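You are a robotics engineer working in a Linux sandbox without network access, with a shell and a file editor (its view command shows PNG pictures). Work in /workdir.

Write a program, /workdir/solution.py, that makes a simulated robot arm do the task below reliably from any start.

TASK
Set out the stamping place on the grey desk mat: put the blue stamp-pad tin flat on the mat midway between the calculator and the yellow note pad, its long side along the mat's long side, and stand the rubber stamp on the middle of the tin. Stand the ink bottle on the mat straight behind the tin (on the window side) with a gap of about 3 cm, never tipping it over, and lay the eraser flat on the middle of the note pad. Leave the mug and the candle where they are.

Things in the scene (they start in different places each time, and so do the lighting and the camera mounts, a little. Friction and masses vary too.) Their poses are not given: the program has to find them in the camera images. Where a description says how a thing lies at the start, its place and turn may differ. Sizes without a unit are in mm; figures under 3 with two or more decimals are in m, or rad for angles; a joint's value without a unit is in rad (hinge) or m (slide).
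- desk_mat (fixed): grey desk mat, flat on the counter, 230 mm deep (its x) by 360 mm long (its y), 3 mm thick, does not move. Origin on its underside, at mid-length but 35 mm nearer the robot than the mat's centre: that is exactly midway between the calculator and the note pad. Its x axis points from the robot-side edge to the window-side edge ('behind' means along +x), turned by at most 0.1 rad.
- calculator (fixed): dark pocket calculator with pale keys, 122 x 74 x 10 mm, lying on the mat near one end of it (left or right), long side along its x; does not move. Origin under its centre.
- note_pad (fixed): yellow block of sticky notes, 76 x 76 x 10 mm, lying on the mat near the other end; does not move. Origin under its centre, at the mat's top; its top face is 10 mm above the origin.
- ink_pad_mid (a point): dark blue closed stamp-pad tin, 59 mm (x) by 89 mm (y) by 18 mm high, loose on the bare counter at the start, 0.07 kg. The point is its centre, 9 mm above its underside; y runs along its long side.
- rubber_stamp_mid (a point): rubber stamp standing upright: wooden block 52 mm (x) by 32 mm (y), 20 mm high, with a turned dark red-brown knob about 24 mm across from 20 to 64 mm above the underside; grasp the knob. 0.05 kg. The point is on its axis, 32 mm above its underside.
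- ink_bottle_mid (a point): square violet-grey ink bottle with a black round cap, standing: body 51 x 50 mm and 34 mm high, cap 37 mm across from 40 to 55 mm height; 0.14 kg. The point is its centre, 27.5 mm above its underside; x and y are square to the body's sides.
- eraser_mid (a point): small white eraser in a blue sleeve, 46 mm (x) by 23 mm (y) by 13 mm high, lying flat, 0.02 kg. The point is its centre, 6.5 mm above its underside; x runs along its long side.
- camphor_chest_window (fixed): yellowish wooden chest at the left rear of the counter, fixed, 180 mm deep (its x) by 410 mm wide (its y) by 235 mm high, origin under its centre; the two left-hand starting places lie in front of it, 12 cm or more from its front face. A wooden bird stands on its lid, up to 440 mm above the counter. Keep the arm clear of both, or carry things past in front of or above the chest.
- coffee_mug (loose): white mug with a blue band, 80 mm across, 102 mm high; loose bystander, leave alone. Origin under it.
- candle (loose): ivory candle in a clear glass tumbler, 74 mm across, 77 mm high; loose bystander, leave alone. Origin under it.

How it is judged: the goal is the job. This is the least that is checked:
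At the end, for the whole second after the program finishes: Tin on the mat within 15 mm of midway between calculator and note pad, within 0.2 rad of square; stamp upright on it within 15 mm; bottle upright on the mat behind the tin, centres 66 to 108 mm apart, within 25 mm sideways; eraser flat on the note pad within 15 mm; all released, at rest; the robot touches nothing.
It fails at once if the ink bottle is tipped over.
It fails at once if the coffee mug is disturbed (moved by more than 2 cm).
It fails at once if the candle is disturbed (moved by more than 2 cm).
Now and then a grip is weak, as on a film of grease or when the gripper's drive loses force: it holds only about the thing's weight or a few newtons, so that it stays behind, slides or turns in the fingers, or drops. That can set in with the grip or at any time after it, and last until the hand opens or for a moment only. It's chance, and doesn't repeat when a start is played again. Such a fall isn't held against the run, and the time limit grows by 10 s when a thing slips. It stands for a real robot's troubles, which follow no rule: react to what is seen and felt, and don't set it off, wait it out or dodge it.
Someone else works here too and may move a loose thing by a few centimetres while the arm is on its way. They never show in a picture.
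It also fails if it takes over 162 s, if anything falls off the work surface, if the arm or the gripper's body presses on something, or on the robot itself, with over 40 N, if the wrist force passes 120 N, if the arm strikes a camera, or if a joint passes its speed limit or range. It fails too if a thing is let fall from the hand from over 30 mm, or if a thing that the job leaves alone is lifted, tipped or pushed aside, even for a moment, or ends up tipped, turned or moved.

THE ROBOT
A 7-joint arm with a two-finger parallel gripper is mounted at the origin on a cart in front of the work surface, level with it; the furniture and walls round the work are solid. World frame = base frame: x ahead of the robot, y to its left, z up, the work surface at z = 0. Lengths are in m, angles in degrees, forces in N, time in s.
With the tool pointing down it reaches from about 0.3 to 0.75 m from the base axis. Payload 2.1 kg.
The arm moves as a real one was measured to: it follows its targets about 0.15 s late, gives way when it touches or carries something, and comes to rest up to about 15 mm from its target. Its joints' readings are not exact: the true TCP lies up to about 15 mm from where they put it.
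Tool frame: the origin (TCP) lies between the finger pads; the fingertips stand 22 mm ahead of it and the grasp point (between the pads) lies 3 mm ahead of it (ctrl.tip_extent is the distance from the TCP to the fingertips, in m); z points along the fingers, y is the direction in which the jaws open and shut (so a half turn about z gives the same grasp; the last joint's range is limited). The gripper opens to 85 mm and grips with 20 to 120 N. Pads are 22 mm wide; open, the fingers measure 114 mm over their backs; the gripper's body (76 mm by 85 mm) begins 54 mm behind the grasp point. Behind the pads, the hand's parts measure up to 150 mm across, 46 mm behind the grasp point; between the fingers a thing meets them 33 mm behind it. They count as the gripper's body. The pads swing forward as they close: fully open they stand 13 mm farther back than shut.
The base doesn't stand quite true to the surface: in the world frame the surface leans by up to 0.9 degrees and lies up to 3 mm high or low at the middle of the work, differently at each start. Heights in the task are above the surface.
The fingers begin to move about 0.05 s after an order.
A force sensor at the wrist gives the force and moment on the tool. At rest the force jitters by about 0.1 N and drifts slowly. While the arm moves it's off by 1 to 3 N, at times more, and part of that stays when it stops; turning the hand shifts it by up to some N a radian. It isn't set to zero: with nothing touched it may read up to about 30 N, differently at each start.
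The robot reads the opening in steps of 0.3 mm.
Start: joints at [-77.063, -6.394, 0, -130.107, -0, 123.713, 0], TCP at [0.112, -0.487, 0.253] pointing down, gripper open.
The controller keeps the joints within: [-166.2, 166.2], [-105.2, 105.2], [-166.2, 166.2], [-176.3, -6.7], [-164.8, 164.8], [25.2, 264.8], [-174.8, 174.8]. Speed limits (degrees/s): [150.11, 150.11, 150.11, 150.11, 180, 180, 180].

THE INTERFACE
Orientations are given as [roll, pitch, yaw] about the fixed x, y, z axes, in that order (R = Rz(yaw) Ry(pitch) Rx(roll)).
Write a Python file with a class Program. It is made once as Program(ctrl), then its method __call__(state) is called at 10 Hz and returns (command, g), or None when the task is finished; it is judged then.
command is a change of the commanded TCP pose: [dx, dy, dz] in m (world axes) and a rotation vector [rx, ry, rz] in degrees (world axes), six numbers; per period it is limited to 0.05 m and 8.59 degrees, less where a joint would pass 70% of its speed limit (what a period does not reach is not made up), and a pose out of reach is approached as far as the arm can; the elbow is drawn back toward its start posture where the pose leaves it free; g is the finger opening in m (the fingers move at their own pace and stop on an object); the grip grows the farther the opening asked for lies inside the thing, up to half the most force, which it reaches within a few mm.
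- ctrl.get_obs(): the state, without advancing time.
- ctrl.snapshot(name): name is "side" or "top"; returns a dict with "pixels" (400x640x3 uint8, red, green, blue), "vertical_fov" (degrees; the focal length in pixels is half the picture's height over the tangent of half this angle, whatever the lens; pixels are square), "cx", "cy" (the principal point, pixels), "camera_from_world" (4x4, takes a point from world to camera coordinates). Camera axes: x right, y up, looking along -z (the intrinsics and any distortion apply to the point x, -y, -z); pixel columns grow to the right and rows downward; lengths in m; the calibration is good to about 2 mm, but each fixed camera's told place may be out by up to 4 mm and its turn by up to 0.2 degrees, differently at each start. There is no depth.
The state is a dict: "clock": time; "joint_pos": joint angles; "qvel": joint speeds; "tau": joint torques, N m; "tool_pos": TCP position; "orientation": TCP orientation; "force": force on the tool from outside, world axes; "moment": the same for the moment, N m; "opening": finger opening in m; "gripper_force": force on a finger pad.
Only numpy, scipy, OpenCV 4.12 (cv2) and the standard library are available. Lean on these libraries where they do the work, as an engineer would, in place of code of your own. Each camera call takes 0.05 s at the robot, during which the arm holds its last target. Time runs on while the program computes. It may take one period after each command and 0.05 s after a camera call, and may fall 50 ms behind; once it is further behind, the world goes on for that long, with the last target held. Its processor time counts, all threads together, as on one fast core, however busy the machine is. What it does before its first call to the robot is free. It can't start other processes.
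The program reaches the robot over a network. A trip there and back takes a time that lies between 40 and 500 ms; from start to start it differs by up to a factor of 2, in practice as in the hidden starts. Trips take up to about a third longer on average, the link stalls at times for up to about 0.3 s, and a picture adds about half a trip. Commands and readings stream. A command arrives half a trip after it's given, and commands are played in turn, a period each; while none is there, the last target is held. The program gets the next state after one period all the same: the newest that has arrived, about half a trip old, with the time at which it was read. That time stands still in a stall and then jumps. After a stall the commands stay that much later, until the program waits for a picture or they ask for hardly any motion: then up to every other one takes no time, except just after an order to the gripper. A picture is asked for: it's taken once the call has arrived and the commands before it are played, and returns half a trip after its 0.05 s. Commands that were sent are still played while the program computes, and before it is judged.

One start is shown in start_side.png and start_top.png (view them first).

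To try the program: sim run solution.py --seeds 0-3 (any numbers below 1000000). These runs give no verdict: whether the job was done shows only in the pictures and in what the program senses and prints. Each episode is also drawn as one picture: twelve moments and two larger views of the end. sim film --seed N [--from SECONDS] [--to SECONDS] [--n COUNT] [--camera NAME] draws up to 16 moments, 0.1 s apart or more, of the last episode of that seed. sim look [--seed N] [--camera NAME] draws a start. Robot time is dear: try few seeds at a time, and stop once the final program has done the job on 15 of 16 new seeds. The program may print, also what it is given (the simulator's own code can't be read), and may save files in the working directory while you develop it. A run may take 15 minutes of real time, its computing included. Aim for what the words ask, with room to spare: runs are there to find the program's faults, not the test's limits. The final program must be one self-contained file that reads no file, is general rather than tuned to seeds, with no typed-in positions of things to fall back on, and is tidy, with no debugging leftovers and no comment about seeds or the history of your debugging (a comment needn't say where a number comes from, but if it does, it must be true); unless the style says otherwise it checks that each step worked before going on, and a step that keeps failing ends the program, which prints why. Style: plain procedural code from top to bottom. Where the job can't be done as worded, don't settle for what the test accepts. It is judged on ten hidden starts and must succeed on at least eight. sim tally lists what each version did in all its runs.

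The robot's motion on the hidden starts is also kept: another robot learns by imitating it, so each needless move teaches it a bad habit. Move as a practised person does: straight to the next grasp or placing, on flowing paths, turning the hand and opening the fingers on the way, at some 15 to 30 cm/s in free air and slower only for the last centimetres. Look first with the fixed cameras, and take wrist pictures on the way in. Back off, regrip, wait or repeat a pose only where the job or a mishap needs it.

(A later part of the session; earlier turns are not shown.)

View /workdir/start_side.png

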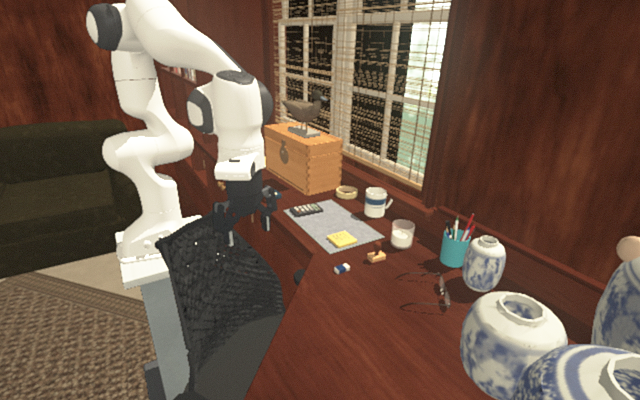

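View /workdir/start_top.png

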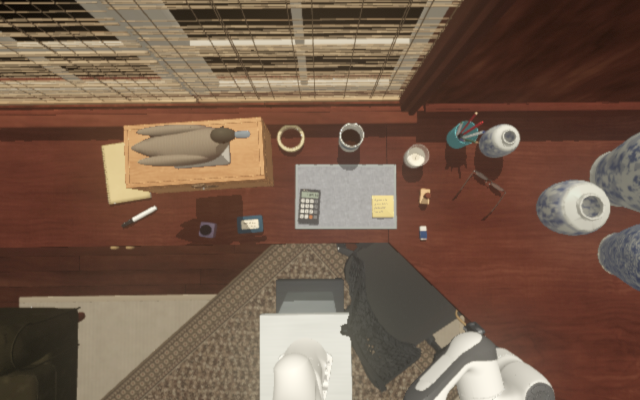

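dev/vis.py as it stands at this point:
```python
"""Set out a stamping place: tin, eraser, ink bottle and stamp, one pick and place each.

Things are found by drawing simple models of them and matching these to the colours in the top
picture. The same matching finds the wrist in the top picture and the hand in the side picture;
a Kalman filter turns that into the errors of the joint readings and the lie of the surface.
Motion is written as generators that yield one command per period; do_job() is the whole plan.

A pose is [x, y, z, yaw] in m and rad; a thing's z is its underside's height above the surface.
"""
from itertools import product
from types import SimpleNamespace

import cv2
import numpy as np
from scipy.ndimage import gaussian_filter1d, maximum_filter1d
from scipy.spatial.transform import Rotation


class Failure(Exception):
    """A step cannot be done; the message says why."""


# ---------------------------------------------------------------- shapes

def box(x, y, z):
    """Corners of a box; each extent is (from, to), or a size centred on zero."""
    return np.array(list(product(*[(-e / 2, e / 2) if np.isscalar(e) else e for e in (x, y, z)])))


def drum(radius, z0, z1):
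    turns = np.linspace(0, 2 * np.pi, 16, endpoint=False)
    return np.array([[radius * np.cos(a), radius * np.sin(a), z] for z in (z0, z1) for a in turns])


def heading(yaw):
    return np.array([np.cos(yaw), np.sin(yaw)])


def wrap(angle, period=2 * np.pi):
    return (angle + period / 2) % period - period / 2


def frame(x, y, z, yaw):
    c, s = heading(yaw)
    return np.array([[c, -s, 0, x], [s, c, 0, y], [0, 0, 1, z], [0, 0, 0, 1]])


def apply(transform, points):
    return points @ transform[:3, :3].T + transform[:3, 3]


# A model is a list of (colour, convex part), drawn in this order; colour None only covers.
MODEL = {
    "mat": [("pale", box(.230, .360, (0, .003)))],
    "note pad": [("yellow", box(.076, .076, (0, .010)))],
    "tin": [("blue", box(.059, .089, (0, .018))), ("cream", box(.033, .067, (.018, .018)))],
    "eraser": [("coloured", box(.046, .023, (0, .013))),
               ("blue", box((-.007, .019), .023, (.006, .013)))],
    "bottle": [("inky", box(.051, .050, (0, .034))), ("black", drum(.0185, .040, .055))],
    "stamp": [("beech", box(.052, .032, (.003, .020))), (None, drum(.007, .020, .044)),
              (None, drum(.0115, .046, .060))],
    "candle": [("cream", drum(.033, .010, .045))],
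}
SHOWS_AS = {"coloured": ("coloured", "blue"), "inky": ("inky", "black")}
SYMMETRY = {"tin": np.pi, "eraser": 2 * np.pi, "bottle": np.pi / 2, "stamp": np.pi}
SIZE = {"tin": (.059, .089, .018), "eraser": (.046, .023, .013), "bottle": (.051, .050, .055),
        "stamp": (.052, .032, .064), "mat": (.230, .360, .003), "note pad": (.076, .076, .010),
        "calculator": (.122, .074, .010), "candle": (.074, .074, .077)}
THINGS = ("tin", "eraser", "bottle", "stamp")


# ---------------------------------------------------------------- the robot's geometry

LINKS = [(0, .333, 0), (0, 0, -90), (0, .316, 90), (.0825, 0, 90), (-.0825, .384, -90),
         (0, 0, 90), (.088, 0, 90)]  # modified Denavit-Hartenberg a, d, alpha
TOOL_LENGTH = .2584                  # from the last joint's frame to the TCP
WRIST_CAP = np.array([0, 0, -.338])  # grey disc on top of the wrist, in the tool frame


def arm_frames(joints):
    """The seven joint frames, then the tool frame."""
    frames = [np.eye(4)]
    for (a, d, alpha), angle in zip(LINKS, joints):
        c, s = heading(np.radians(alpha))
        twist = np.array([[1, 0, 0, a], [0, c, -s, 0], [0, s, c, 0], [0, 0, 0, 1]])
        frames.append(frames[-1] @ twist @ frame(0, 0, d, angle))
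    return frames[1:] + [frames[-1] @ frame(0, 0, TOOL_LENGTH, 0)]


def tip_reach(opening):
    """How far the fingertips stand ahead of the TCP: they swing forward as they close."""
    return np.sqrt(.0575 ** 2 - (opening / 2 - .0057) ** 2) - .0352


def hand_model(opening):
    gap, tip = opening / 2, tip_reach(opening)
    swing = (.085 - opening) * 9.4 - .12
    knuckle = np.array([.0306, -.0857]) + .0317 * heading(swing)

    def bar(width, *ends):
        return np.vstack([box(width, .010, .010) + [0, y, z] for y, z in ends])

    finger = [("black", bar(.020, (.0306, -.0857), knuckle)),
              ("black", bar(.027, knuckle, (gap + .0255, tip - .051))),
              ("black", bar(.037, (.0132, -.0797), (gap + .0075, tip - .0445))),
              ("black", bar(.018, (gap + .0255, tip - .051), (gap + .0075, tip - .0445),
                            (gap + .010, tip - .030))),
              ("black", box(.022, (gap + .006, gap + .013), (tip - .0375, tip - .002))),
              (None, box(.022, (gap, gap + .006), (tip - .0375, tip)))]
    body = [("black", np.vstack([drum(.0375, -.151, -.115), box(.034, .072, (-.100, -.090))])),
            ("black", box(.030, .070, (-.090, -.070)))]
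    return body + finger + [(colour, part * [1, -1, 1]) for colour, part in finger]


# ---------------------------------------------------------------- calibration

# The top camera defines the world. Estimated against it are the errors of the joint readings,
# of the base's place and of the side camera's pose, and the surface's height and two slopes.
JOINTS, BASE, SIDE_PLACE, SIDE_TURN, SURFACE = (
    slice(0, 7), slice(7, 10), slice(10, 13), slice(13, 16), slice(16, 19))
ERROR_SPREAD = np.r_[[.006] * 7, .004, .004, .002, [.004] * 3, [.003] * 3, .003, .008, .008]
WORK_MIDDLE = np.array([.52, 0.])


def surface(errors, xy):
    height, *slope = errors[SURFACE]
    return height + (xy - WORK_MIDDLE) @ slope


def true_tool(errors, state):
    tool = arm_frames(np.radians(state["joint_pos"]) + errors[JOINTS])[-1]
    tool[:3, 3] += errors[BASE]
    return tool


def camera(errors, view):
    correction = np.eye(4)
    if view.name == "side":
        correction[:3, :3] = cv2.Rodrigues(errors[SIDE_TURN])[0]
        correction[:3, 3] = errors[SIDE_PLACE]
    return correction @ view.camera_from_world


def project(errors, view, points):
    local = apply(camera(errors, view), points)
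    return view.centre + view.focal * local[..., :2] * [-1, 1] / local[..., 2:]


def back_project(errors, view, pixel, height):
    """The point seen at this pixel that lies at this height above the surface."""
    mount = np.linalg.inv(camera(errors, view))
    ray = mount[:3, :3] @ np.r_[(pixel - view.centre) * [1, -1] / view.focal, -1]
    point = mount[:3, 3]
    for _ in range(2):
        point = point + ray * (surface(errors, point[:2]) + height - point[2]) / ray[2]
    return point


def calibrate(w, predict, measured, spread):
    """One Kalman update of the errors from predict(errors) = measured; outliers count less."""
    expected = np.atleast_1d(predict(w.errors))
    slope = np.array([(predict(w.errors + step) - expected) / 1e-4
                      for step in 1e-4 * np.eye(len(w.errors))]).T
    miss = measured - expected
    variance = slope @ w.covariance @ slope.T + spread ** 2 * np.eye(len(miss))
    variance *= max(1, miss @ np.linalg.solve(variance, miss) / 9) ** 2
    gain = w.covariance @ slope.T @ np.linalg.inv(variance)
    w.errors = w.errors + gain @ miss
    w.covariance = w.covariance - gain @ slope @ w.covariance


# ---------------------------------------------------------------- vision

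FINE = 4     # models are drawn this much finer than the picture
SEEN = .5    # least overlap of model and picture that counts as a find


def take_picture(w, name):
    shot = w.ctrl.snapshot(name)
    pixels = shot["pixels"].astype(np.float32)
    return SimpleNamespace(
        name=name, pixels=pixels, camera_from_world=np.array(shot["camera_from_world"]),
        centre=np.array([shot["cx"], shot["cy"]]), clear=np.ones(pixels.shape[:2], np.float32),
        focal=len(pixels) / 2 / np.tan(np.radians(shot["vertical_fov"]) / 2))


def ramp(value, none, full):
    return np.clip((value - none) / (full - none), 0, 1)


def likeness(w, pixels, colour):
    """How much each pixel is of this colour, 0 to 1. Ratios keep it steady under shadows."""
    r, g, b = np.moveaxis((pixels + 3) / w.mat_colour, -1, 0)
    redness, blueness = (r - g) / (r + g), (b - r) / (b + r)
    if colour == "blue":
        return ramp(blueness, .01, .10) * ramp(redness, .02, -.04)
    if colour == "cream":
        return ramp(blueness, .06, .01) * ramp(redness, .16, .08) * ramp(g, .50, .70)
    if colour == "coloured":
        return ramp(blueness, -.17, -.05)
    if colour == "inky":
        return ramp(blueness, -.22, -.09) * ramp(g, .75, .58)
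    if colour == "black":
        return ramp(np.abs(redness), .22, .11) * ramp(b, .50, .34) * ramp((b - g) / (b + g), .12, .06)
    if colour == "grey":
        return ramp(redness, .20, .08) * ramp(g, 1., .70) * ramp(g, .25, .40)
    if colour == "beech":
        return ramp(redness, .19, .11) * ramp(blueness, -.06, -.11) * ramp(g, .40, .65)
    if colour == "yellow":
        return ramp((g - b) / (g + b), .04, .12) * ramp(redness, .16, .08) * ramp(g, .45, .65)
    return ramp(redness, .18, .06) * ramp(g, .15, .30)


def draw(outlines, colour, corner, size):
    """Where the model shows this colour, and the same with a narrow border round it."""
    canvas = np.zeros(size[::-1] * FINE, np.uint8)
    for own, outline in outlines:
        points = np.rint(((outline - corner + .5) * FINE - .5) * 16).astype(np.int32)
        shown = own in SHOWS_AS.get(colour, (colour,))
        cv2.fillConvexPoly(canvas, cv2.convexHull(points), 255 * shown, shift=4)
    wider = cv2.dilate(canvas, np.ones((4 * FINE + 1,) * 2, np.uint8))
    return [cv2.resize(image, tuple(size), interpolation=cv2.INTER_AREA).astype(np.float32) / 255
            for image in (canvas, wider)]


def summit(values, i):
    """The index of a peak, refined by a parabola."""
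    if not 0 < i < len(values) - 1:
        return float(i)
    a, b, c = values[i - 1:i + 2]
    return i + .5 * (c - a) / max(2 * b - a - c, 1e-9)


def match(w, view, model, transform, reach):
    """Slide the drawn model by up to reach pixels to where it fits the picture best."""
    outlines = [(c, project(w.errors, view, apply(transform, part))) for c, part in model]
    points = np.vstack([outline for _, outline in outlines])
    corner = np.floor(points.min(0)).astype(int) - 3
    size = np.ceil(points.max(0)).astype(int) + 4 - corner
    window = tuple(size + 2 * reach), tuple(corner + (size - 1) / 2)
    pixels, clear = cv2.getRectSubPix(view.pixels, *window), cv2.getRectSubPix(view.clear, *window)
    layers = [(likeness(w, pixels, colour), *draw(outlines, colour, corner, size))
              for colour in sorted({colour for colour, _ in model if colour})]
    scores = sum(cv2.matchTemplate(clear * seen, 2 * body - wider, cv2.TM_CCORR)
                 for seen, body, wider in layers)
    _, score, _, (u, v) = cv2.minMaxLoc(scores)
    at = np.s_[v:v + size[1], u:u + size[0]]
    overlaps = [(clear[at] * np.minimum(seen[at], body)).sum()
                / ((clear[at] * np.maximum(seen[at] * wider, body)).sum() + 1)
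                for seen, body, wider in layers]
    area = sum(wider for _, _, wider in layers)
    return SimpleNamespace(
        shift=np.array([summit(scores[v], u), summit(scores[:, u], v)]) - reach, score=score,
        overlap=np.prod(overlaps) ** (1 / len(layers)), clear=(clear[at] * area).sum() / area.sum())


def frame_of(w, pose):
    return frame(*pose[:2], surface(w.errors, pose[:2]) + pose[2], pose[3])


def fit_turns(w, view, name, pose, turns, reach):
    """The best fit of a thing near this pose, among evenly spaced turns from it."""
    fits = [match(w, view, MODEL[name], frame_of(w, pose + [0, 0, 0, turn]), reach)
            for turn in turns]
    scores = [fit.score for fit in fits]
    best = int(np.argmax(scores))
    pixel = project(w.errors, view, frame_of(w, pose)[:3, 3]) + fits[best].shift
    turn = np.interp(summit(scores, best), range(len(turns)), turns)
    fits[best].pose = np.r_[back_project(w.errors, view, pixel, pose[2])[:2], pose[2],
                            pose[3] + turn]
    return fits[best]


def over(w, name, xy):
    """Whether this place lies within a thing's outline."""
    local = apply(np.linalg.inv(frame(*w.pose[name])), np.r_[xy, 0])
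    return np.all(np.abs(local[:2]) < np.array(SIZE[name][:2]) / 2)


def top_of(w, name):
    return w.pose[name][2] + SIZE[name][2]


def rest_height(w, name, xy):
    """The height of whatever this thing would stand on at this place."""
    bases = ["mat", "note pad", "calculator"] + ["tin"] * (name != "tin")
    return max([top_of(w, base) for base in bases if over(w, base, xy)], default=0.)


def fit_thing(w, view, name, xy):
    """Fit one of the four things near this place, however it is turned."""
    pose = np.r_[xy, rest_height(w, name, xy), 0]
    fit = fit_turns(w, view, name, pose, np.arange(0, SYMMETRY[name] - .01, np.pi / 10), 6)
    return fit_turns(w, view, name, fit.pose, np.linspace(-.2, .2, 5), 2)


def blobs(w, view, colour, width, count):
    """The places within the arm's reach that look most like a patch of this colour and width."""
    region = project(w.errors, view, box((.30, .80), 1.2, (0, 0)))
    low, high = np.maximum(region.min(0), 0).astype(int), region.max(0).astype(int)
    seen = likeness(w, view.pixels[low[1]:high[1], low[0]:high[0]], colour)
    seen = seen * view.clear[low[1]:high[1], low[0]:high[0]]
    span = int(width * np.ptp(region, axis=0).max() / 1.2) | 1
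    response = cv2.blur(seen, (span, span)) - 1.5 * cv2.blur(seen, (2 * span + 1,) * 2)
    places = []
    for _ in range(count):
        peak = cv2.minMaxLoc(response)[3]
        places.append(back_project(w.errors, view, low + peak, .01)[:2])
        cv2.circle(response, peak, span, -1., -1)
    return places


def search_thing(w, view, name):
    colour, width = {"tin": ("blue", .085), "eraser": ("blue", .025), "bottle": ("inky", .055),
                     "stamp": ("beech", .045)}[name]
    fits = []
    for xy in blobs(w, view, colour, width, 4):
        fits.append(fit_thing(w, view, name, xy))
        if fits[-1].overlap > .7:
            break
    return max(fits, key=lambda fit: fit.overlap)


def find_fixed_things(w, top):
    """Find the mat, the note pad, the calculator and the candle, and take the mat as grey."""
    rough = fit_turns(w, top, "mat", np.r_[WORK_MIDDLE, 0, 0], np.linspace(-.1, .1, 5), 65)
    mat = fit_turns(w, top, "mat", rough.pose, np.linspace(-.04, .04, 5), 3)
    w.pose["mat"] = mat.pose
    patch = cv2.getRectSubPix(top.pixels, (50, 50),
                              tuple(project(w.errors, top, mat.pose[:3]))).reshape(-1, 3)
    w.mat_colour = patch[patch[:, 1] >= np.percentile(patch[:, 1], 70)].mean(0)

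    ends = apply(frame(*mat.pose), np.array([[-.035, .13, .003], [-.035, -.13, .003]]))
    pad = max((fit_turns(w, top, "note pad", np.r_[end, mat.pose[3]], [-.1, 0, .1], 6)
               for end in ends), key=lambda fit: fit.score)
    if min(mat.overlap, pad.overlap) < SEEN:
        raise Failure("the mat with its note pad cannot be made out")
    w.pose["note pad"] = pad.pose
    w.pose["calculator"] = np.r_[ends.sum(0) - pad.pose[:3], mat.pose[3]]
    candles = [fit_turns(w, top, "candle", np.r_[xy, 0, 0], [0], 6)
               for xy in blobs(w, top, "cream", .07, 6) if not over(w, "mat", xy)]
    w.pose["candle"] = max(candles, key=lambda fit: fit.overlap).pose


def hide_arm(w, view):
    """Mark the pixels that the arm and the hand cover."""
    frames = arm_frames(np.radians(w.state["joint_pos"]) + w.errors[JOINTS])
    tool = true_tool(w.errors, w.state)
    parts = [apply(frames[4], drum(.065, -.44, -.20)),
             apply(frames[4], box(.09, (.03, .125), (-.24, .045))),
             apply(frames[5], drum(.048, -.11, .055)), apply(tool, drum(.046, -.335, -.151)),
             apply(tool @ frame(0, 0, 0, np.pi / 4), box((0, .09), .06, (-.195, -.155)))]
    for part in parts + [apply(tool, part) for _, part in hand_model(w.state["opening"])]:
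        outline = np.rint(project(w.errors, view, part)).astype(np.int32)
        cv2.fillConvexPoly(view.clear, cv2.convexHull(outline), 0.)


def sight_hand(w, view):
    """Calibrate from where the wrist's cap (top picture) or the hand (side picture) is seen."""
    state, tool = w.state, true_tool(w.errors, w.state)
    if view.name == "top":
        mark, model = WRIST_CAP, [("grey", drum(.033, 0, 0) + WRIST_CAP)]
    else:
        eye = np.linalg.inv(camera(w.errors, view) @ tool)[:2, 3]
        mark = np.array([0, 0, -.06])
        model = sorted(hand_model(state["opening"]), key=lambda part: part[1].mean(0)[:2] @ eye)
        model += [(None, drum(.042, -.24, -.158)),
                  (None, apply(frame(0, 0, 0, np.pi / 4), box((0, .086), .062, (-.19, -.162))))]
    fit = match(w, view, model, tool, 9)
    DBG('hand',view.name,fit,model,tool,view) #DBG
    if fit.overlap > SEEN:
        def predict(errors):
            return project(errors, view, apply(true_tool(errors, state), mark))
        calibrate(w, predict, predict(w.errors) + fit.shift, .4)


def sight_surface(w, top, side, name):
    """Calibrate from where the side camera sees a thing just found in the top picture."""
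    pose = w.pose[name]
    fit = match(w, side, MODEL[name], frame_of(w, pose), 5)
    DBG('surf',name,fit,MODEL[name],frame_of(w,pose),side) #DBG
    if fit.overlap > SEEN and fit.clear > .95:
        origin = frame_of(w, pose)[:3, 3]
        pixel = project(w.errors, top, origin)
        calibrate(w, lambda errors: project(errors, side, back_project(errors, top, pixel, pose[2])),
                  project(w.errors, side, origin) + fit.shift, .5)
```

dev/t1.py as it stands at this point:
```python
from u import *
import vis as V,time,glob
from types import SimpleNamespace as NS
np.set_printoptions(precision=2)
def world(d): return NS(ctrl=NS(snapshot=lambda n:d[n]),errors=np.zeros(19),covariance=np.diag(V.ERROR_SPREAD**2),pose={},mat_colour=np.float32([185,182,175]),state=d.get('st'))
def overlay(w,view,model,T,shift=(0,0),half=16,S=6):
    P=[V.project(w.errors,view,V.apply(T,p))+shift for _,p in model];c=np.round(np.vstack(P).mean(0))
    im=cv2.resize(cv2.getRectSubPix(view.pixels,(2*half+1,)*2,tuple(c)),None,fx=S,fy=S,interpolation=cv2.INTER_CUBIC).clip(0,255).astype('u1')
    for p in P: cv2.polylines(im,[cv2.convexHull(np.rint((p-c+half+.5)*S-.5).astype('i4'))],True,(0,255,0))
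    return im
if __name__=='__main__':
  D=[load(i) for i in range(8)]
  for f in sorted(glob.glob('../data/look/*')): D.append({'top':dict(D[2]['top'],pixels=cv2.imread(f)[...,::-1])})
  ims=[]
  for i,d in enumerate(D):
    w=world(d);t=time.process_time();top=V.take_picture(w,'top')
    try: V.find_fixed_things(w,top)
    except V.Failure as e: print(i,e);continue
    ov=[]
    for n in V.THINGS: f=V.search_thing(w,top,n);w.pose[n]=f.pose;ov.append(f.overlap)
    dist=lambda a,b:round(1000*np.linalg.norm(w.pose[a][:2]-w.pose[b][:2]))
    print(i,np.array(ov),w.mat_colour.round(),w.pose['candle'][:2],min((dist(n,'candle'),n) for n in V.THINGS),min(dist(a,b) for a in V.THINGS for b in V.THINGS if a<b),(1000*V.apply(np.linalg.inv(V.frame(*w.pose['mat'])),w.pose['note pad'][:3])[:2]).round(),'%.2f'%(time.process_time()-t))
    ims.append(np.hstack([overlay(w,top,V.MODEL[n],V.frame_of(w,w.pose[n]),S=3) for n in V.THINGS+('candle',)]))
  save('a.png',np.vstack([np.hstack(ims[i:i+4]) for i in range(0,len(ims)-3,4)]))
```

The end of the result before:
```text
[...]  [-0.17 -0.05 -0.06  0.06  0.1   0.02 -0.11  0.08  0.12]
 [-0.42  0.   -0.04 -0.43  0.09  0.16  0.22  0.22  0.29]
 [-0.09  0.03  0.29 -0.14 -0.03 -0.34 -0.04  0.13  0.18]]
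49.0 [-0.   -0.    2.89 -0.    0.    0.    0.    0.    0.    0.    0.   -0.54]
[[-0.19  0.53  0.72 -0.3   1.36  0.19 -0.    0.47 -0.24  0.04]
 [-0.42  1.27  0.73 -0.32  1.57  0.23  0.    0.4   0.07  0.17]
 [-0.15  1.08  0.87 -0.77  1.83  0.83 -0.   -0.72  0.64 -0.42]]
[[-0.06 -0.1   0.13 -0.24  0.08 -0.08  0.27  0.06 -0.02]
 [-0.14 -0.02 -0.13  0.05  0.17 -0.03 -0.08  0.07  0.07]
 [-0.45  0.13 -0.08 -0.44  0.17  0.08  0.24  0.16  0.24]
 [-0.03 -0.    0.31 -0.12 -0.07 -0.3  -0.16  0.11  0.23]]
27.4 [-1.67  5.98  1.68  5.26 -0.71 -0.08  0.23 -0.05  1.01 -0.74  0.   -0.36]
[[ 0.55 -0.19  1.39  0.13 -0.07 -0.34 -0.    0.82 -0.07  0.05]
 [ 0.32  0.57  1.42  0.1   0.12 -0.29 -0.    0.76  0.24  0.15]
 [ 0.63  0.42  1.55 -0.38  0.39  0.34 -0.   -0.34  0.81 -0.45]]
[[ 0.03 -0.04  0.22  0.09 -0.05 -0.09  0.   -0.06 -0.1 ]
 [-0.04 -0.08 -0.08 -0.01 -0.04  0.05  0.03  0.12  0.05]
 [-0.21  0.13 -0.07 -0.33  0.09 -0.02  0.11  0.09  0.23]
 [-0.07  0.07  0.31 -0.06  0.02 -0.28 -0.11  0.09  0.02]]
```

```bash
cd /workdir/dev; python3 - <<'E'
s=open('vis.py').read()
s=s.replace('''drum(.033, .010, .045))],
''','''drum(.033, .010, .045))],
    "mug": [("pale", drum(.040, 0, .102)), (None, drum(.029, .094, .094))],
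    "chest": [("beech", box(.180, .410, (.235, .235)))],
''')
s=s.replace('''"calculator": (.122, .074, .010), "candle": (.074, .074, .077)}''','''"calculator": (.122, .074, .010)}''')
s=s.replace('''    w.pose["candle"] = max(candles, key=lambda fit: fit.overlap).pose
''','''    bystanders = {"candle": max(candles, key=lambda fit: fit.overlap),
                  "mug": scan(w, top, "mug", [0]),
                  "chest": scan(w, top, "chest", np.linspace(-.12, .12, 7))}
    for name, fit in bystanders.items():
        if fit.overlap < .3:
            raise Failure(f"the {name} cannot be made out, so the arm cannot keep clear of it")
        w.pose[name] = fit.pose
    w.by=bystanders #DBG
''')
s=s.replace('''def find_fixed_things(w, top):
    """Find the mat, the note pad, the calculator and the candle, and take the mat as grey."""
    rough = fit_turns(w, top, "mat", np.r_[WORK_MIDDLE, 0, 0], np.linspace(-.1, .1, 5), 65)
    mat = fit_turns(w, top, "mat", rough.pose, np.linspace(-.04, .04, 5), 3)
''','''def scan(w, view, name, turns):
    """Find a large thing, roughly square to the counter, anywhere in the work area."""
    rough = fit_turns(w, view, name, np.r_[WORK_MIDDLE, 0, 0], turns, 165)
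    return fit_turns(w, view, name, rough.pose, np.divide(turns, 3), 6)


def find_fixed_things(w, top):
    """Find all that stays where it is, and take the mat's colour as grey."""
    mat = scan(w, top, "mat", np.linspace(-.1, .1, 5))
''')
s=s.replace('gaussian_filter1d, maximum_filter1d','gaussian_filter1d')
open('vis.py','w').write(s)
E
cat > t4.py <<'E'
from t1 import *
D=[load(i) for i in range(8)]
for f in sorted(glob.glob('../data/look/*')): D.append({'top':dict(D[2]['top'],pixels=cv2.imread(f)[...,::-1])})
ims=[];O=[]
for i,d in enumerate(D):
    w=world(d);t=time.process_time();top=V.take_picture(w,'top')
    try: V.find_fixed_things(w,top)
    except V.Failure as e: print(i,e);continue
    O.append([f.overlap for f in w.by.values()]+[time.process_time()-t,w.pose['chest'][3]])
    if i<8: print((w.pose['chest']*1000).round(),(w.pose['mug']*1000).round())
    ims.append(np.hstack([cv2.resize(overlay(w,top,V.MODEL[n],V.frame_of(w,w.pose[n]),half=h,S=S),(110,110),interpolation=cv2.INTER_AREA) for n,h,S in (('candle',18,3),('mug',18,3),('chest',80,1))]))
print(np.min(O,0),np.median(O,0),np.max(O,0))
save('a.png',np.vstack([np.hstack(ims[i:i+6]) for i in range(0,len(ims)-5,6)]))
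E
python3 t4.py
cat > mot.py <<'E'


def look(w):
    """Take both pictures, refine the calibration and update the poses of the things in sight."""
    top = take_picture(w, "top")
    top_state = w.ctrl.get_obs()
    side = take_picture(w, "side")
    w.state, w.top = w.ctrl.get_obs(), top
    w.recent = [w.target[:3]] * len(w.recent)
    first = not w.pose
    if first:
        find_fixed_things(w, top)
    else:
        sight_hand(w, top, top_state)
        sight_hand(w, side, w.state)
    for view in (top, side):
        view.clear = clear_of_arm(w, view, np.radians(w.state["joint_pos"]))
    if first:
        sight_surface(w, top, side, "note pad")

    w.seen = set()
    for name in THINGS:
        fit = fit_thing(w, top, name, w.pose[name][:2]) if name in w.pose else None
        if fit is None or (fit.overlap < .68 and fit.clear > .5):
            fit = max(filter(None, (fit, search_thing(w, top, name))), key=lambda f: f.overlap)
        DBG('thing',name,fit) #DBG
        if fit.overlap > SEEN and fit.clear > .85:
            w.pose[name] = fit.pose
            w.seen.add(name)
            sight_surface(w, top, side, name)


# ---------------------------------------------------------------- planning

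# Ways to hold each thing: the hand's turn against it, the width between the pads and a penalty.
HOLDS = {
    "tin": [(np.pi / 2, .059, 0)],
    "eraser": [(0, .023, 0), (np.pi / 2, .046, 4)],
    "bottle": [(0, .050, 0), (np.pi / 2, .051, 0)],
    "stamp": [(turn, .024, 0) for turn in np.arange(12) * np.pi / 12],
}
TIP_HEIGHT = {"tin": .004, "eraser": .0035, "bottle": .013, "stamp": .031}  # over its underside
FULLY_OPEN = .085
ROOM = .022  # kept between the moving hand or its load and everything else


def solid(*parts):
    """Points spread over convex parts: their corners and the midpoints between these."""
    return np.vstack([np.unique((p[:, None] + p).reshape(-1, 3) / 2, axis=0) if len(p) == 8 else p
                      for p in parts])


SOLID = {name: solid(*[part for _, part in MODEL[name]]) for name in THINGS}
SOLID["candle"] = solid(drum(.037, .030, .045), drum(.037, .060, .077))
SOLID["mug"] = solid(drum(.040, .040, .060), drum(.040, .080, .102))
SOLID["chest"] = np.array(list(product([-.095], np.linspace(-.205, .205, 28), [.08, .14, .20])))
CHEST_CORNER = np.array([-.090, -.205, 0])


def clearance(w, hand, opening, others, load=None):
    """Least distance from the other things to the hand at this pose, and to what it carries."""
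    gap, tip = opening / 2, -tip_reach(opening)
    blocks = [(0, box(.024, 2 * gap + .030, (tip, .2))),            # fingers
              (0, box(.038, 2 * gap + .048, (tip + .030, .2))),
              (0, box(.038, 2 * gap + .065, (tip + .043, .2))),     # knuckles
              (0, box(.076, .085, (.051, .2))),                     # body
              (-np.pi / 4, box((0, .09), .064, (.155, .2)))]        # the wrist's handle
    if load:
        blocks.append((-load.turn, box(*SIZE[load.name][:2], (-load.drop, 0))))
    points = np.vstack([apply(frame(*w.pose[name]), SOLID[name]) for name in others])
    least = np.inf
    for turn, block in blocks:
        local = apply(np.linalg.inv(frame(*hand[:3], hand[3] + turn)), points)
        outside = np.maximum(block.min(0) - local, local - block.max(0))
        distance = np.linalg.norm(np.maximum(outside, 0), axis=1) + np.minimum(outside.max(1), 0)
        least = min(least, distance.min())
    return least


def goal_of(w, name):
    mat, tin = w.pose["mat"], w.pose["tin"]
    if name == "tin":
        return np.r_[mat[:2] - .035 * heading(mat[3]), top_of(w, "mat"), mat[3]]
    if name == "bottle":
        apart = SIZE["tin"][0] / 2 + .030 + SIZE["bottle"][0] / 2
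        return np.r_[tin[:2] + apart * heading(mat[3]), top_of(w, "mat"), mat[3]]
    if name == "stamp":
        return np.r_[tin[:2], top_of(w, "tin"), tin[3] + np.pi / 2]
    return np.r_[w.pose["note pad"][:2], top_of(w, "note pad"), mat[3]]


def in_place(w, name):
    miss = w.pose[name] - goal_of(w, name)
    return np.hypot(*miss[:2]) < .009 and (name != "tin" or abs(wrap(miss[3], np.pi)) < .1)


def plan_grip(w, name, goal):
    """The hold that needs least turning and leaves the hand room at both ends of the carry."""
    pose, others = w.pose[name], [other for other in SOLID if other != name]

    def turn_cost(start, hand, room):
        wrist = abs(hand[3] - np.arctan2(hand[1], hand[0]))
        return abs(hand[3] - start) + max(wrist - 1.7, 0) + 500 * max(.018 - room, 0)

    def within_range(xy, yaw, period):
        yaws = yaw + period * np.arange(-8, 9)
        return yaws[np.abs(yaws - np.arctan2(xy[1], xy[0])) < 2.5]

    grips = []
    for turn, width, penalty in HOLDS[name]:
        drop = TIP_HEIGHT[name] + tip_reach(width)
        opening, release = min(width + .030, FULLY_OPEN), width + .022
        # The bottle is set down with the fingers beside it, not between it and the tin.
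        end_yaw = goal[3] + (0 if name == "bottle" else turn)
        ends = [np.r_[goal[:2], goal[2] + drop, yaw]
                for yaw in within_range(goal, end_yaw, np.pi / 2 if name == "eraser" else np.pi)]
        ends = [(end, clearance(w, end, release, others)) for end in ends]
        for yaw in within_range(pose, pose[3] + turn, np.pi):
            start = np.r_[pose[:2], pose[2] + drop, yaw]
            room = clearance(w, start, opening, others)
            grips += [SimpleNamespace(
                name=name, turn=turn, width=width, drop=drop, opening=opening, release=release,
                start=start, end=end, room=min(room, end_room),
                cost=penalty + turn_cost(w.target[3], start, room) + turn_cost(yaw, end, end_room))
                for end, end_room in ends]
    return min(grips, key=lambda grip: grip.cost)


def route(w, end, opening, lowest, load=None):
    """Level waypoints from over the hand to over end: round the chest, just over the rest."""
    points = [w.target.copy(), np.array(end)]
    corner = apply(frame(*w.pose["chest"]), CHEST_CORNER)[:2]
    for centre, radius in ((np.zeros(2), .38), (corner, .125)):
        start, way = points[-2], points[-1] - points[-2]
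        share = (centre - start[:2]) @ way[:2] / max(way[:2] @ way[:2], 1e-9)
        nearest = start + share * way
        away = nearest[:2] - centre
        if .05 < share < .95 and np.hypot(*away) < radius:
            points.insert(-1, np.r_[centre + radius * away / np.hypot(*away), nearest[2:]])
    others = [name for name in SOLID if name not in ("chest", load and load.name)]
    height = lowest
    for a, b in zip(points, points[1:]):
        for x, y, _, yaw in np.linspace(a, b, 4 + int(np.hypot(*(b - a)[:2]) / .02)):
            while clearance(w, [x, y, height, yaw], opening, others, load) < ROOM:
                height += .005
    return [np.r_[point[:2], height, point[3]] for point in points]


def joints_for(hand):
    """Roughly the joint angles with the hand at this pose."""
    bearing = np.arctan2(hand[1], hand[0])
    joints = np.array([bearing, .2, 0, -2.3, 0, 2.5, bearing - hand[3]])
    for _ in range(3):
        miss = np.r_[hand[:3] - arm_frames(joints)[-1][:3, 3], 0, 0, 0]
        joints[1::2] += np.linalg.lstsq(jacobian(joints)[:, 1::2], miss)[0]
    return joints


def viewpoint(w, near, names):
    """The hand pose, least out of the way to near, that leaves these things in the top picture."""
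    points = np.vstack([apply(frame(*w.pose[name]), 1.25 * SOLID[name]) for name in names])
    columns, rows = np.rint(project(w.errors, w.top, points)).astype(int).T
    hands = [near + [-back, aside, 0, 0] for back in np.arange(0, .22, .03)
             for aside in (-.06, -.03, 0, .03, .06)]
    hands = [hand for hand in hands if np.hypot(*hand[:2]) > .32]
    hands.sort(key=lambda hand: np.hypot(*(hand - w.target)[:2]) + 2 * np.hypot(*(hand - near)[:2]))
    for hand in hands:
        if clear_of_arm(w, w.top, joints_for(hand))[rows, columns].all():
            return hand
    return min(hands, key=lambda hand: hand[0])


# ---------------------------------------------------------------- motion

PERIOD = .1
FAST, UPRIGHT, SLOW, TURN_RATE = .27, .15, .06, 1.4  # m/s and rad/s
# How far each joint trails its target through friction, and through the arm's weight.
FRICTION = np.radians([.03, .33, 0, .30, .30, 1.1, 1.3])
SAG = np.radians([0, -.30, 0, 0, 0, -.45, 0])


def hand_position(w):
    """Where the TCP truly is, its height taken from the surface."""
    position = true_tool(w.errors, w.state)[:3, 3]
    return position - [0, 0, surface(w.errors, position[:2])]


def step(w, target, trim=True):
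    """Command one period toward a hand pose, making up for misreading, friction and sag."""
    state = w.state
    slope = jacobian(np.radians(state["joint_pos"]))
    move = target - w.target
    joint_move = np.linalg.pinv(slope) @ np.r_[move[:3], 0, 0, move[3]]
    w.rubbing = np.clip(w.rubbing + np.clip(joint_move / .002, -.8, .8), -1, 1)
    lead = slope @ (FRICTION * w.rubbing + SAG)
    here = hand_position(w)
    if trim:
        # The reading answers to a target of three to five periods ago: take the nearest.
        misses = np.linspace(w.recent[0], w.recent[2], 9) - here
        miss = misses[np.argmin(np.linalg.norm(misses, axis=1))]
        w.trim = np.clip(w.trim + .15 * np.clip(miss, -.005, .005), -.012, .012)
    w.misreading += .4 * (state["tool_pos"] - here - w.misreading)
    w.target, w.recent = target, w.recent[1:] + [target[:3]]

    position = target[:3] + w.misreading + lead[:3] + w.trim
    turn = Rotation.from_rotvec(lead[3:]) * Rotation.from_euler("xyz", [np.pi, 0, target[3]])
    shift, spin = position - w.sent_position, (turn * w.sent_turn.inv()).as_rotvec(degrees=True)
    shift *= min(1, .045 / max(np.linalg.norm(shift), 1e-9))
    spin *= min(1, 8.5 / max(np.linalg.norm(spin), 1e-9))
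    w.sent_position = w.sent_position + shift
    w.sent_turn = Rotation.from_rotvec(spin, degrees=True) * w.sent_turn
    yield np.r_[shift, spin], w.opening


def follow(w, legs, stop=None):
    """Flow through (pose, speed) legs with rounded corners; False if stop() cut it short."""
    poses, times = [w.target], [0.]
    for pose, speed in legs:
        way = pose - poses[-1]
        swing = np.arctan2(pose[1], pose[0]) - np.arctan2(poses[-1][1], poses[-1][0])
        turn = max(abs(way[3]), .8 * abs(way[3] - swing))
        times.append(times[-1] + max(np.linalg.norm(way[:3]) / speed, turn / TURN_RATE, 1e-6))
        poses.append(pose)
    clock = np.arange(-2 * PERIOD, times[-1] + 3 * PERIOD, PERIOD)
    path = np.transpose([np.interp(clock, times, values) for values in np.transpose(poses)])
    path = gaussian_filter1d(path, 1.4, axis=0, mode="nearest", radius=3)
    path[-1] = poses[-1]
    for target in path:
        yield from step(w, target)
        if stop and stop():
            return False
    return True


def wait(w, done, periods, trim=True):
    """Hold the pose until done(), for so many periods at most; whether it came to that."""
    for _ in range(periods):
        if done():
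            return True
        yield from step(w, w.target, trim)
    return done()


def at_rest(w):
    velocity = jacobian(np.radians(w.state["joint_pos"])) @ np.radians(w.state["qvel"])
    return np.linalg.norm(velocity[:3]) < .03


def travel(w, end, opening):
    """Take the empty hand up and over to end, setting the fingers once they are clear."""
    points = route(w, end, max(opening, w.opening), end[2])

    def set_fingers():
        if hand_position(w)[2] > points[0][2] - .015:
            w.opening = opening

    yield from follow(w, [(points[0], UPRIGHT)] + [(p, FAST) for p in points[1:]], set_fingers)
    w.opening = opening
    yield from wait(w, lambda: at_rest(w), 8)


def stand_back(w, names):
    """Draw the hand back from these things and look at them."""
    yield from travel(w, viewpoint(w, np.r_[w.target[:2], .1, w.target[3]], names), w.opening)
    look(w)


def stand_clear(w):
    """Draw the hand back from the whole counter and look."""
    bearing = np.clip(np.arctan2(w.target[1], w.target[0]), -.6, .6)
    yield from travel(w, np.r_[.33 * heading(bearing), .15, w.target[3]], w.opening)
    look(w)


def approach(w, name, goal):
    """Go to just short of a thing and look there, for it may have been moved."""
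    grip = plan_grip(w, name, goal)
    above = np.r_[grip.start[:2], top_of(w, name) + .06, grip.start[3]]
    yield from travel(w, viewpoint(w, above, [name]), grip.opening)
    look(w)
    if name not in w.seen:
        yield from stand_clear(w)
    if name not in w.seen:
        raise Failure(f"the {name} is nowhere to be seen the right way up")


def grasp(w, grip):
    """Come down round the thing and close on it; whether it is between the pads as planned."""
    w.opening = grip.opening
    above = top_of(w, grip.name) + tip_reach(grip.opening) + ROOM
    points = route(w, grip.start, grip.opening, above)
    if points[0][2] <= w.target[2]:
        points = points[1:]
    unloaded = w.state["force"][2]

    def touching():
        return w.state["force"][2] - unloaded > 6

    def arrived():
        return np.linalg.norm(hand_position(w) - grip.start[:3]) < .0025

    legs = [(point, UPRIGHT) for point in points + [grip.start + [0, 0, .02, 0]]]
    if (yield from follow(w, legs + [(grip.start, SLOW)], touching)):
        yield from wait(w, lambda: arrived() or touching(), 10)
    DBG('arrive',grip,w.state["force"][2] - unloaded) #DBG
    if touching():
        here = hand_position(w)
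        yield from step(w, np.r_[here + [0, 0, .002], w.target[3]], trim=False)
        if here[2] > grip.start[2] + .005:
            print(f"A finger came down on the {grip.name}.")
            return False
        # The counter is nearer than it looked: leave room for the pads to swing forward.
        rise = tip_reach(grip.width) - tip_reach(grip.opening)
        yield from follow(w, [(w.target + [0, 0, rise, 0], SLOW)])
        grip.end[2] += w.target[2] - grip.start[2]

    w.opening = grip.width - .018
    readings = [np.inf]

    def closed():
        readings.append(w.state["opening"])
        return w.state["gripper_force"] > 5 and abs(readings[-1] - readings[-2]) < .001

    yield from wait(w, closed, 12, trim=False)
    DBG('closed',grip) #DBG
    if not holding(w, grip):
        print(f"The fingers did not close on the {grip.name} as planned.")
    return holding(w, grip)


def holding(w, grip):
    return abs(w.state["opening"] - grip.width) < .005


def touch_down(w, unloaded, lowest, speed):
    """Lower the hand until the load is felt to stand; whether it was."""
    while w.state["force"][2] - unloaded < 3:
        if w.target[2] < lowest:
            return False
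        yield from step(w, w.target - [0, 0, speed * PERIOD, 0], trim=False)
    return True


def carry(w, grip):
    """Carry the thing low to its place and stand it there; if it slips, stop and put it down."""
    lowest = max(grip.start[2], grip.end[2], grip.drop + top_of(w, "calculator")) + ROOM + .004
    points = route(w, grip.end, grip.width, lowest, grip)
    forces = [w.state["force"][2]]

    def interrupted():
        if not holding(w, grip):
            return True
        lowering = np.hypot(*(hand_position(w) - grip.end[:3])[:2]) < .01 and len(forces) > 8
        if lowering and w.state["force"][2] - np.median(forces[-8:]) > 4:
            return True
        forces.append(w.state["force"][2])
        return False

    legs = [(points[0], UPRIGHT * .7)] + [(point, FAST) for point in points[1:]]
    legs += [(grip.end + [0, 0, .02, 0], UPRIGHT), (grip.end, SLOW * .7)]
    if (yield from follow(w, legs, interrupted)):
        yield from wait(w, interrupted, 2)
    else:
        yield from step(w, np.r_[w.target[:2], max(w.target[2], hand_position(w)[2]), w.target[3]])

    if not holding(w, grip):
        print(f"The {grip.name} slipped.")
        yield from wait(w, lambda: w.state["opening"] < w.opening + .002, 3)
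    if w.state["opening"] > w.opening + .002:
        floor = rest_height(w, grip.name, w.target[:2]) + grip.drop - .012
        if not (yield from touch_down(w, np.median(forces[-8:]), floor, .015)):
            print(f"The {grip.name} was not felt to touch down.")
    xy = hand_position(w)[:2]
    w.pose[grip.name] = np.r_[xy, rest_height(w, grip.name, xy), wrap(w.target[3] - grip.turn)]
    DBG('placed',grip,w.state["force"][2] - np.median(forces[-8:])) #DBG


def let_go(w, opening):
    w.opening = opening
    if not (yield from wait(w, lambda: w.state["opening"] > opening - .012, 15, trim=False)):
        raise Failure("the fingers do not open")


# ---------------------------------------------------------------- the job

TRIES = 5  # per thing


def next_move(w):
    """The next thing to move and where to, or None when all is in place."""
    if not in_place(w, "tin"):
        for name in ("stamp", "bottle"):
            if over(w, "mat", w.pose[name][:2]) and np.hypot(*(w.pose[name] - w.home[name])[:2]) > .08:
                return name, w.home[name]  # it is in the way of taking the tin again
    return next(((name, goal_of(w, name)) for name in THINGS if not in_place(w, name)), None)


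def require_all_seen(w):
    missing = [name for name in THINGS if name not in w.seen]
    if missing:
        raise Failure("not to be seen the right way up: " + ", ".join(missing))


def do_job(w):
    look(w)
    require_all_seen(w)
    w.home = dict(w.pose)
    tries = dict.fromkeys(THINGS, 0)
    while move := next_move(w):
        name = move[0]
        tries[name] += 1
        if tries[name] > TRIES:
            raise Failure(f"the {name} is not in place after {TRIES} tries")

        # The look on the way in also checks what has been placed so far.
        yield from approach(w, *move)
        move = next_move(w)
        if move and move[0] == name:
            grip = plan_grip(w, *move)
            if grip.room < .002:
                raise Failure(f"there is no room for the hand round the {name}")
            if (yield from grasp(w, grip)):
                yield from carry(w, grip)
                yield from let_go(w, grip.release)
            else:
                yield from let_go(w, grip.opening)

        if not next_move(w):
            yield from stand_back(w, THINGS)
            if len(w.seen) < len(THINGS):
                yield from stand_clear(w)
            require_all_seen(w)
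    print("The stamping place is set out.")


def start_world(ctrl, state):
    """All that the program knows and has commanded."""
    position = np.array(state["tool_pos"])
    return SimpleNamespace(
        ctrl=ctrl, state=state, top=None, pose={}, home={}, seen=set(),
        mat_colour=np.float32([195, 192, 185]),
        errors=np.zeros(len(ERROR_SPREAD)), covariance=np.diag(ERROR_SPREAD ** 2),
        target=np.r_[position, np.radians(state["orientation"][2])], recent=[position] * 5,
        opening=FULLY_OPEN, rubbing=np.zeros(7), trim=np.zeros(3), misreading=np.zeros(3),
        sent_position=position,
        sent_turn=Rotation.from_euler("xyz", state["orientation"], degrees=True))


class Program:
    def __init__(self, ctrl):
        cv2.setNumThreads(1)
        self.world = start_world(ctrl, ctrl.get_obs())
        self.job = do_job(self.world)

    def __call__(self, state):
        self.world.state = state
        try:
            return next(self.job, None)
        except Failure as failure:
            print(f"Stopped: {failure}.")
            return None
E
python3 - <<'E'
s=open('vis.py').read()
a=s.index('def hide_arm');b=s.index('def sight_hand')
s=s[:a]+'''def clear_of_arm(w, view, joints):
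    """A mask of the pixels that the arm, at these joint readings, does not cover."""
    frames = arm_frames(joints + w.errors[JOINTS])
    tool = frames[-1]
    parts = [apply(frames[4], drum(.065, -.44, -.20)),
             apply(frames[4], box(.09, (.03, .125), (-.24, .045))),
             apply(frames[5], drum(.048, -.055, .11)), apply(tool, drum(.046, -.335, -.151)),
             apply(tool @ frame(0, 0, 0, np.pi / 4), box((0, .09), .06, (-.195, -.155)))]
    clear = np.ones(view.pixels.shape[:2], np.float32)
    for part in parts + [apply(tool, part) for _, part in hand_model(w.state["opening"])]:
        outline = np.rint(project(w.errors, view, part + w.errors[BASE])).astype(np.int32)
        cv2.fillConvexPoly(clear, cv2.convexHull(outline), 0.)
    return clear


'''+s[b:]
s=s.replace('def sight_hand(w, view):','def sight_hand(w, view, state):').replace('state, tool = w.state, true_tool(w.errors, w.state)','tool = true_tool(w.errors, state)')
s=s.replace('''def tip_reach''','''def jacobian(joints):
    frames = np.array(arm_frames(joints))
    axes, levers = frames[:7, :3, 2], frames[7, :3, 3] - frames[:7, :3, 3]
    return np.hstack([np.cross(axes, levers), axes]).T


def tip_reach''')
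open('vis.py','w').write(s)
E
cat > dbg.py <<'E'

import pickle,time
np.set_printoptions(precision=1,suppress=True,linewidth=200)
L=SimpleNamespace(txt='',log=[],shots=[],placed={},ev=[])
def P(*a,end='\n'): L.txt+=' '.join(map(str,a))+end
def DBG(k,*a):
    w=L.w;t='%.1f'%w.state['clock']
    if k=='hand': P(t if a[0]=='top' else '',a[0],a[1].shift,'%.2f'%a[1].overlap,end=' |')
    if k=='surf' and a[1].overlap>.5 and a[1].clear>.95: P(a[1].shift,end='')
    if k=='thing':
        n,f=a;P('|',n[:3],'%.2f/%.2f'%(f.overlap,f.clear),end='')
        if n in L.placed and f.overlap>.5 and f.clear>.85:
            p,yaw,st=L.placed.pop(n);L.ev.append((n,st,f.pose));P(' <<seen-hand',(f.pose[:2]-p[:2])*1000,'jaw',heading(yaw+np.pi/2),'>>',end='')
    if k=='arrive': P(t,'arrive',a[0].name,a[0].start*[1e3,1e3,1e3,57.3],(hand_position(w)-a[0].start[:3])*1000,'F %.1f room %.0f'%(a[1],a[0].room*1000),'mis',w.misreading*1000)
    if k=='closed': P(t,'closed %.1f %.0fN'%(w.state['opening']*1000,w.state['gripper_force']),(hand_position(w)-a[0].start[:3])*1000)
    if k=='placed': P(t,'placed',(hand_position(w)-a[0].end[:3])*1000,'F %.1f'%a[1],'op %.1f'%(w.state['opening']*1000));L.placed[a[0].name]=(hand_position(w),w.target[3],w.state)
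_look=look
def look(w):
    t=time.process_time();_look(w);P(' cpu %.2f'%(time.process_time()-t))
class Ctl:
    def __init__(s,c): s.c=c;s.get_obs=c.get_obs
    def snapshot(s,n):
        d=s.c.snapshot(n);L.shots.append((n,d,s.c.get_obs(),dict(L.w.pose),L.w.errors));return d
_P=Program
class Program(_P):
    def __init__(s,c): super().__init__(Ctl(c));L.w=s.world
    def __call__(s,st):
        w=s.world;r=super().__call__(st);L.log.append((st,w.target,hand_position(w),w.trim,w.opening))
        if r is None:
            id=int(abs(L.shots[0][1]['camera_from_world'][0,3])*1e6)
            print(id,*['%s %s'%(n,((w.pose[n]-goal_of(w,n))[:2]*1000)) for n in THINGS if n in w.pose],'yaw %.3f'%wrap(w.pose['tin'][3]-w.pose['mat'][3],np.pi))
            open('/workdir/data/r_%d.txt'%id,'w').write(L.txt);pickle.dump((L.log,L.shots,L.ev,w.home),open('/workdir/data/r_%d.pkl'%id,'wb'))
        return r
E
cat > build.sh <<'E'
cd /workdir/dev; cat vis.py mot.py | grep -v '#DBG' > ../solution.py; cat vis.py mot.py dbg.py > run.py
E
sh build.sh
```

View /workdir/pics/a.png

```text
[699. 362.   0.   4.] [ 742. -177.    0.    0.]
[704. 357.   0.   9.] [ 762. -147.    0.    0.]
[692. 354.   0.   5.] [ 751. -119.    0.    0.]
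[700. 358.   0.   4.] [ 739. -141.    0.    0.]
[701. 356.   0.  17.] [ 754. -139.    0.    0.]
[696. 355.   0.   2.] [ 761. -172.    0.    0.]
[696. 360.   0.   1.] [757. -93.   0.   0.]
[698. 358.   0.   4.] [ 745. -187.    0.    0.]
[ 0.59  0.54  0.65  0.1  -0.05] [ 0.77  0.69  0.77  0.13 -0.  ] [0.87 0.74 0.81 0.16 0.04]
```

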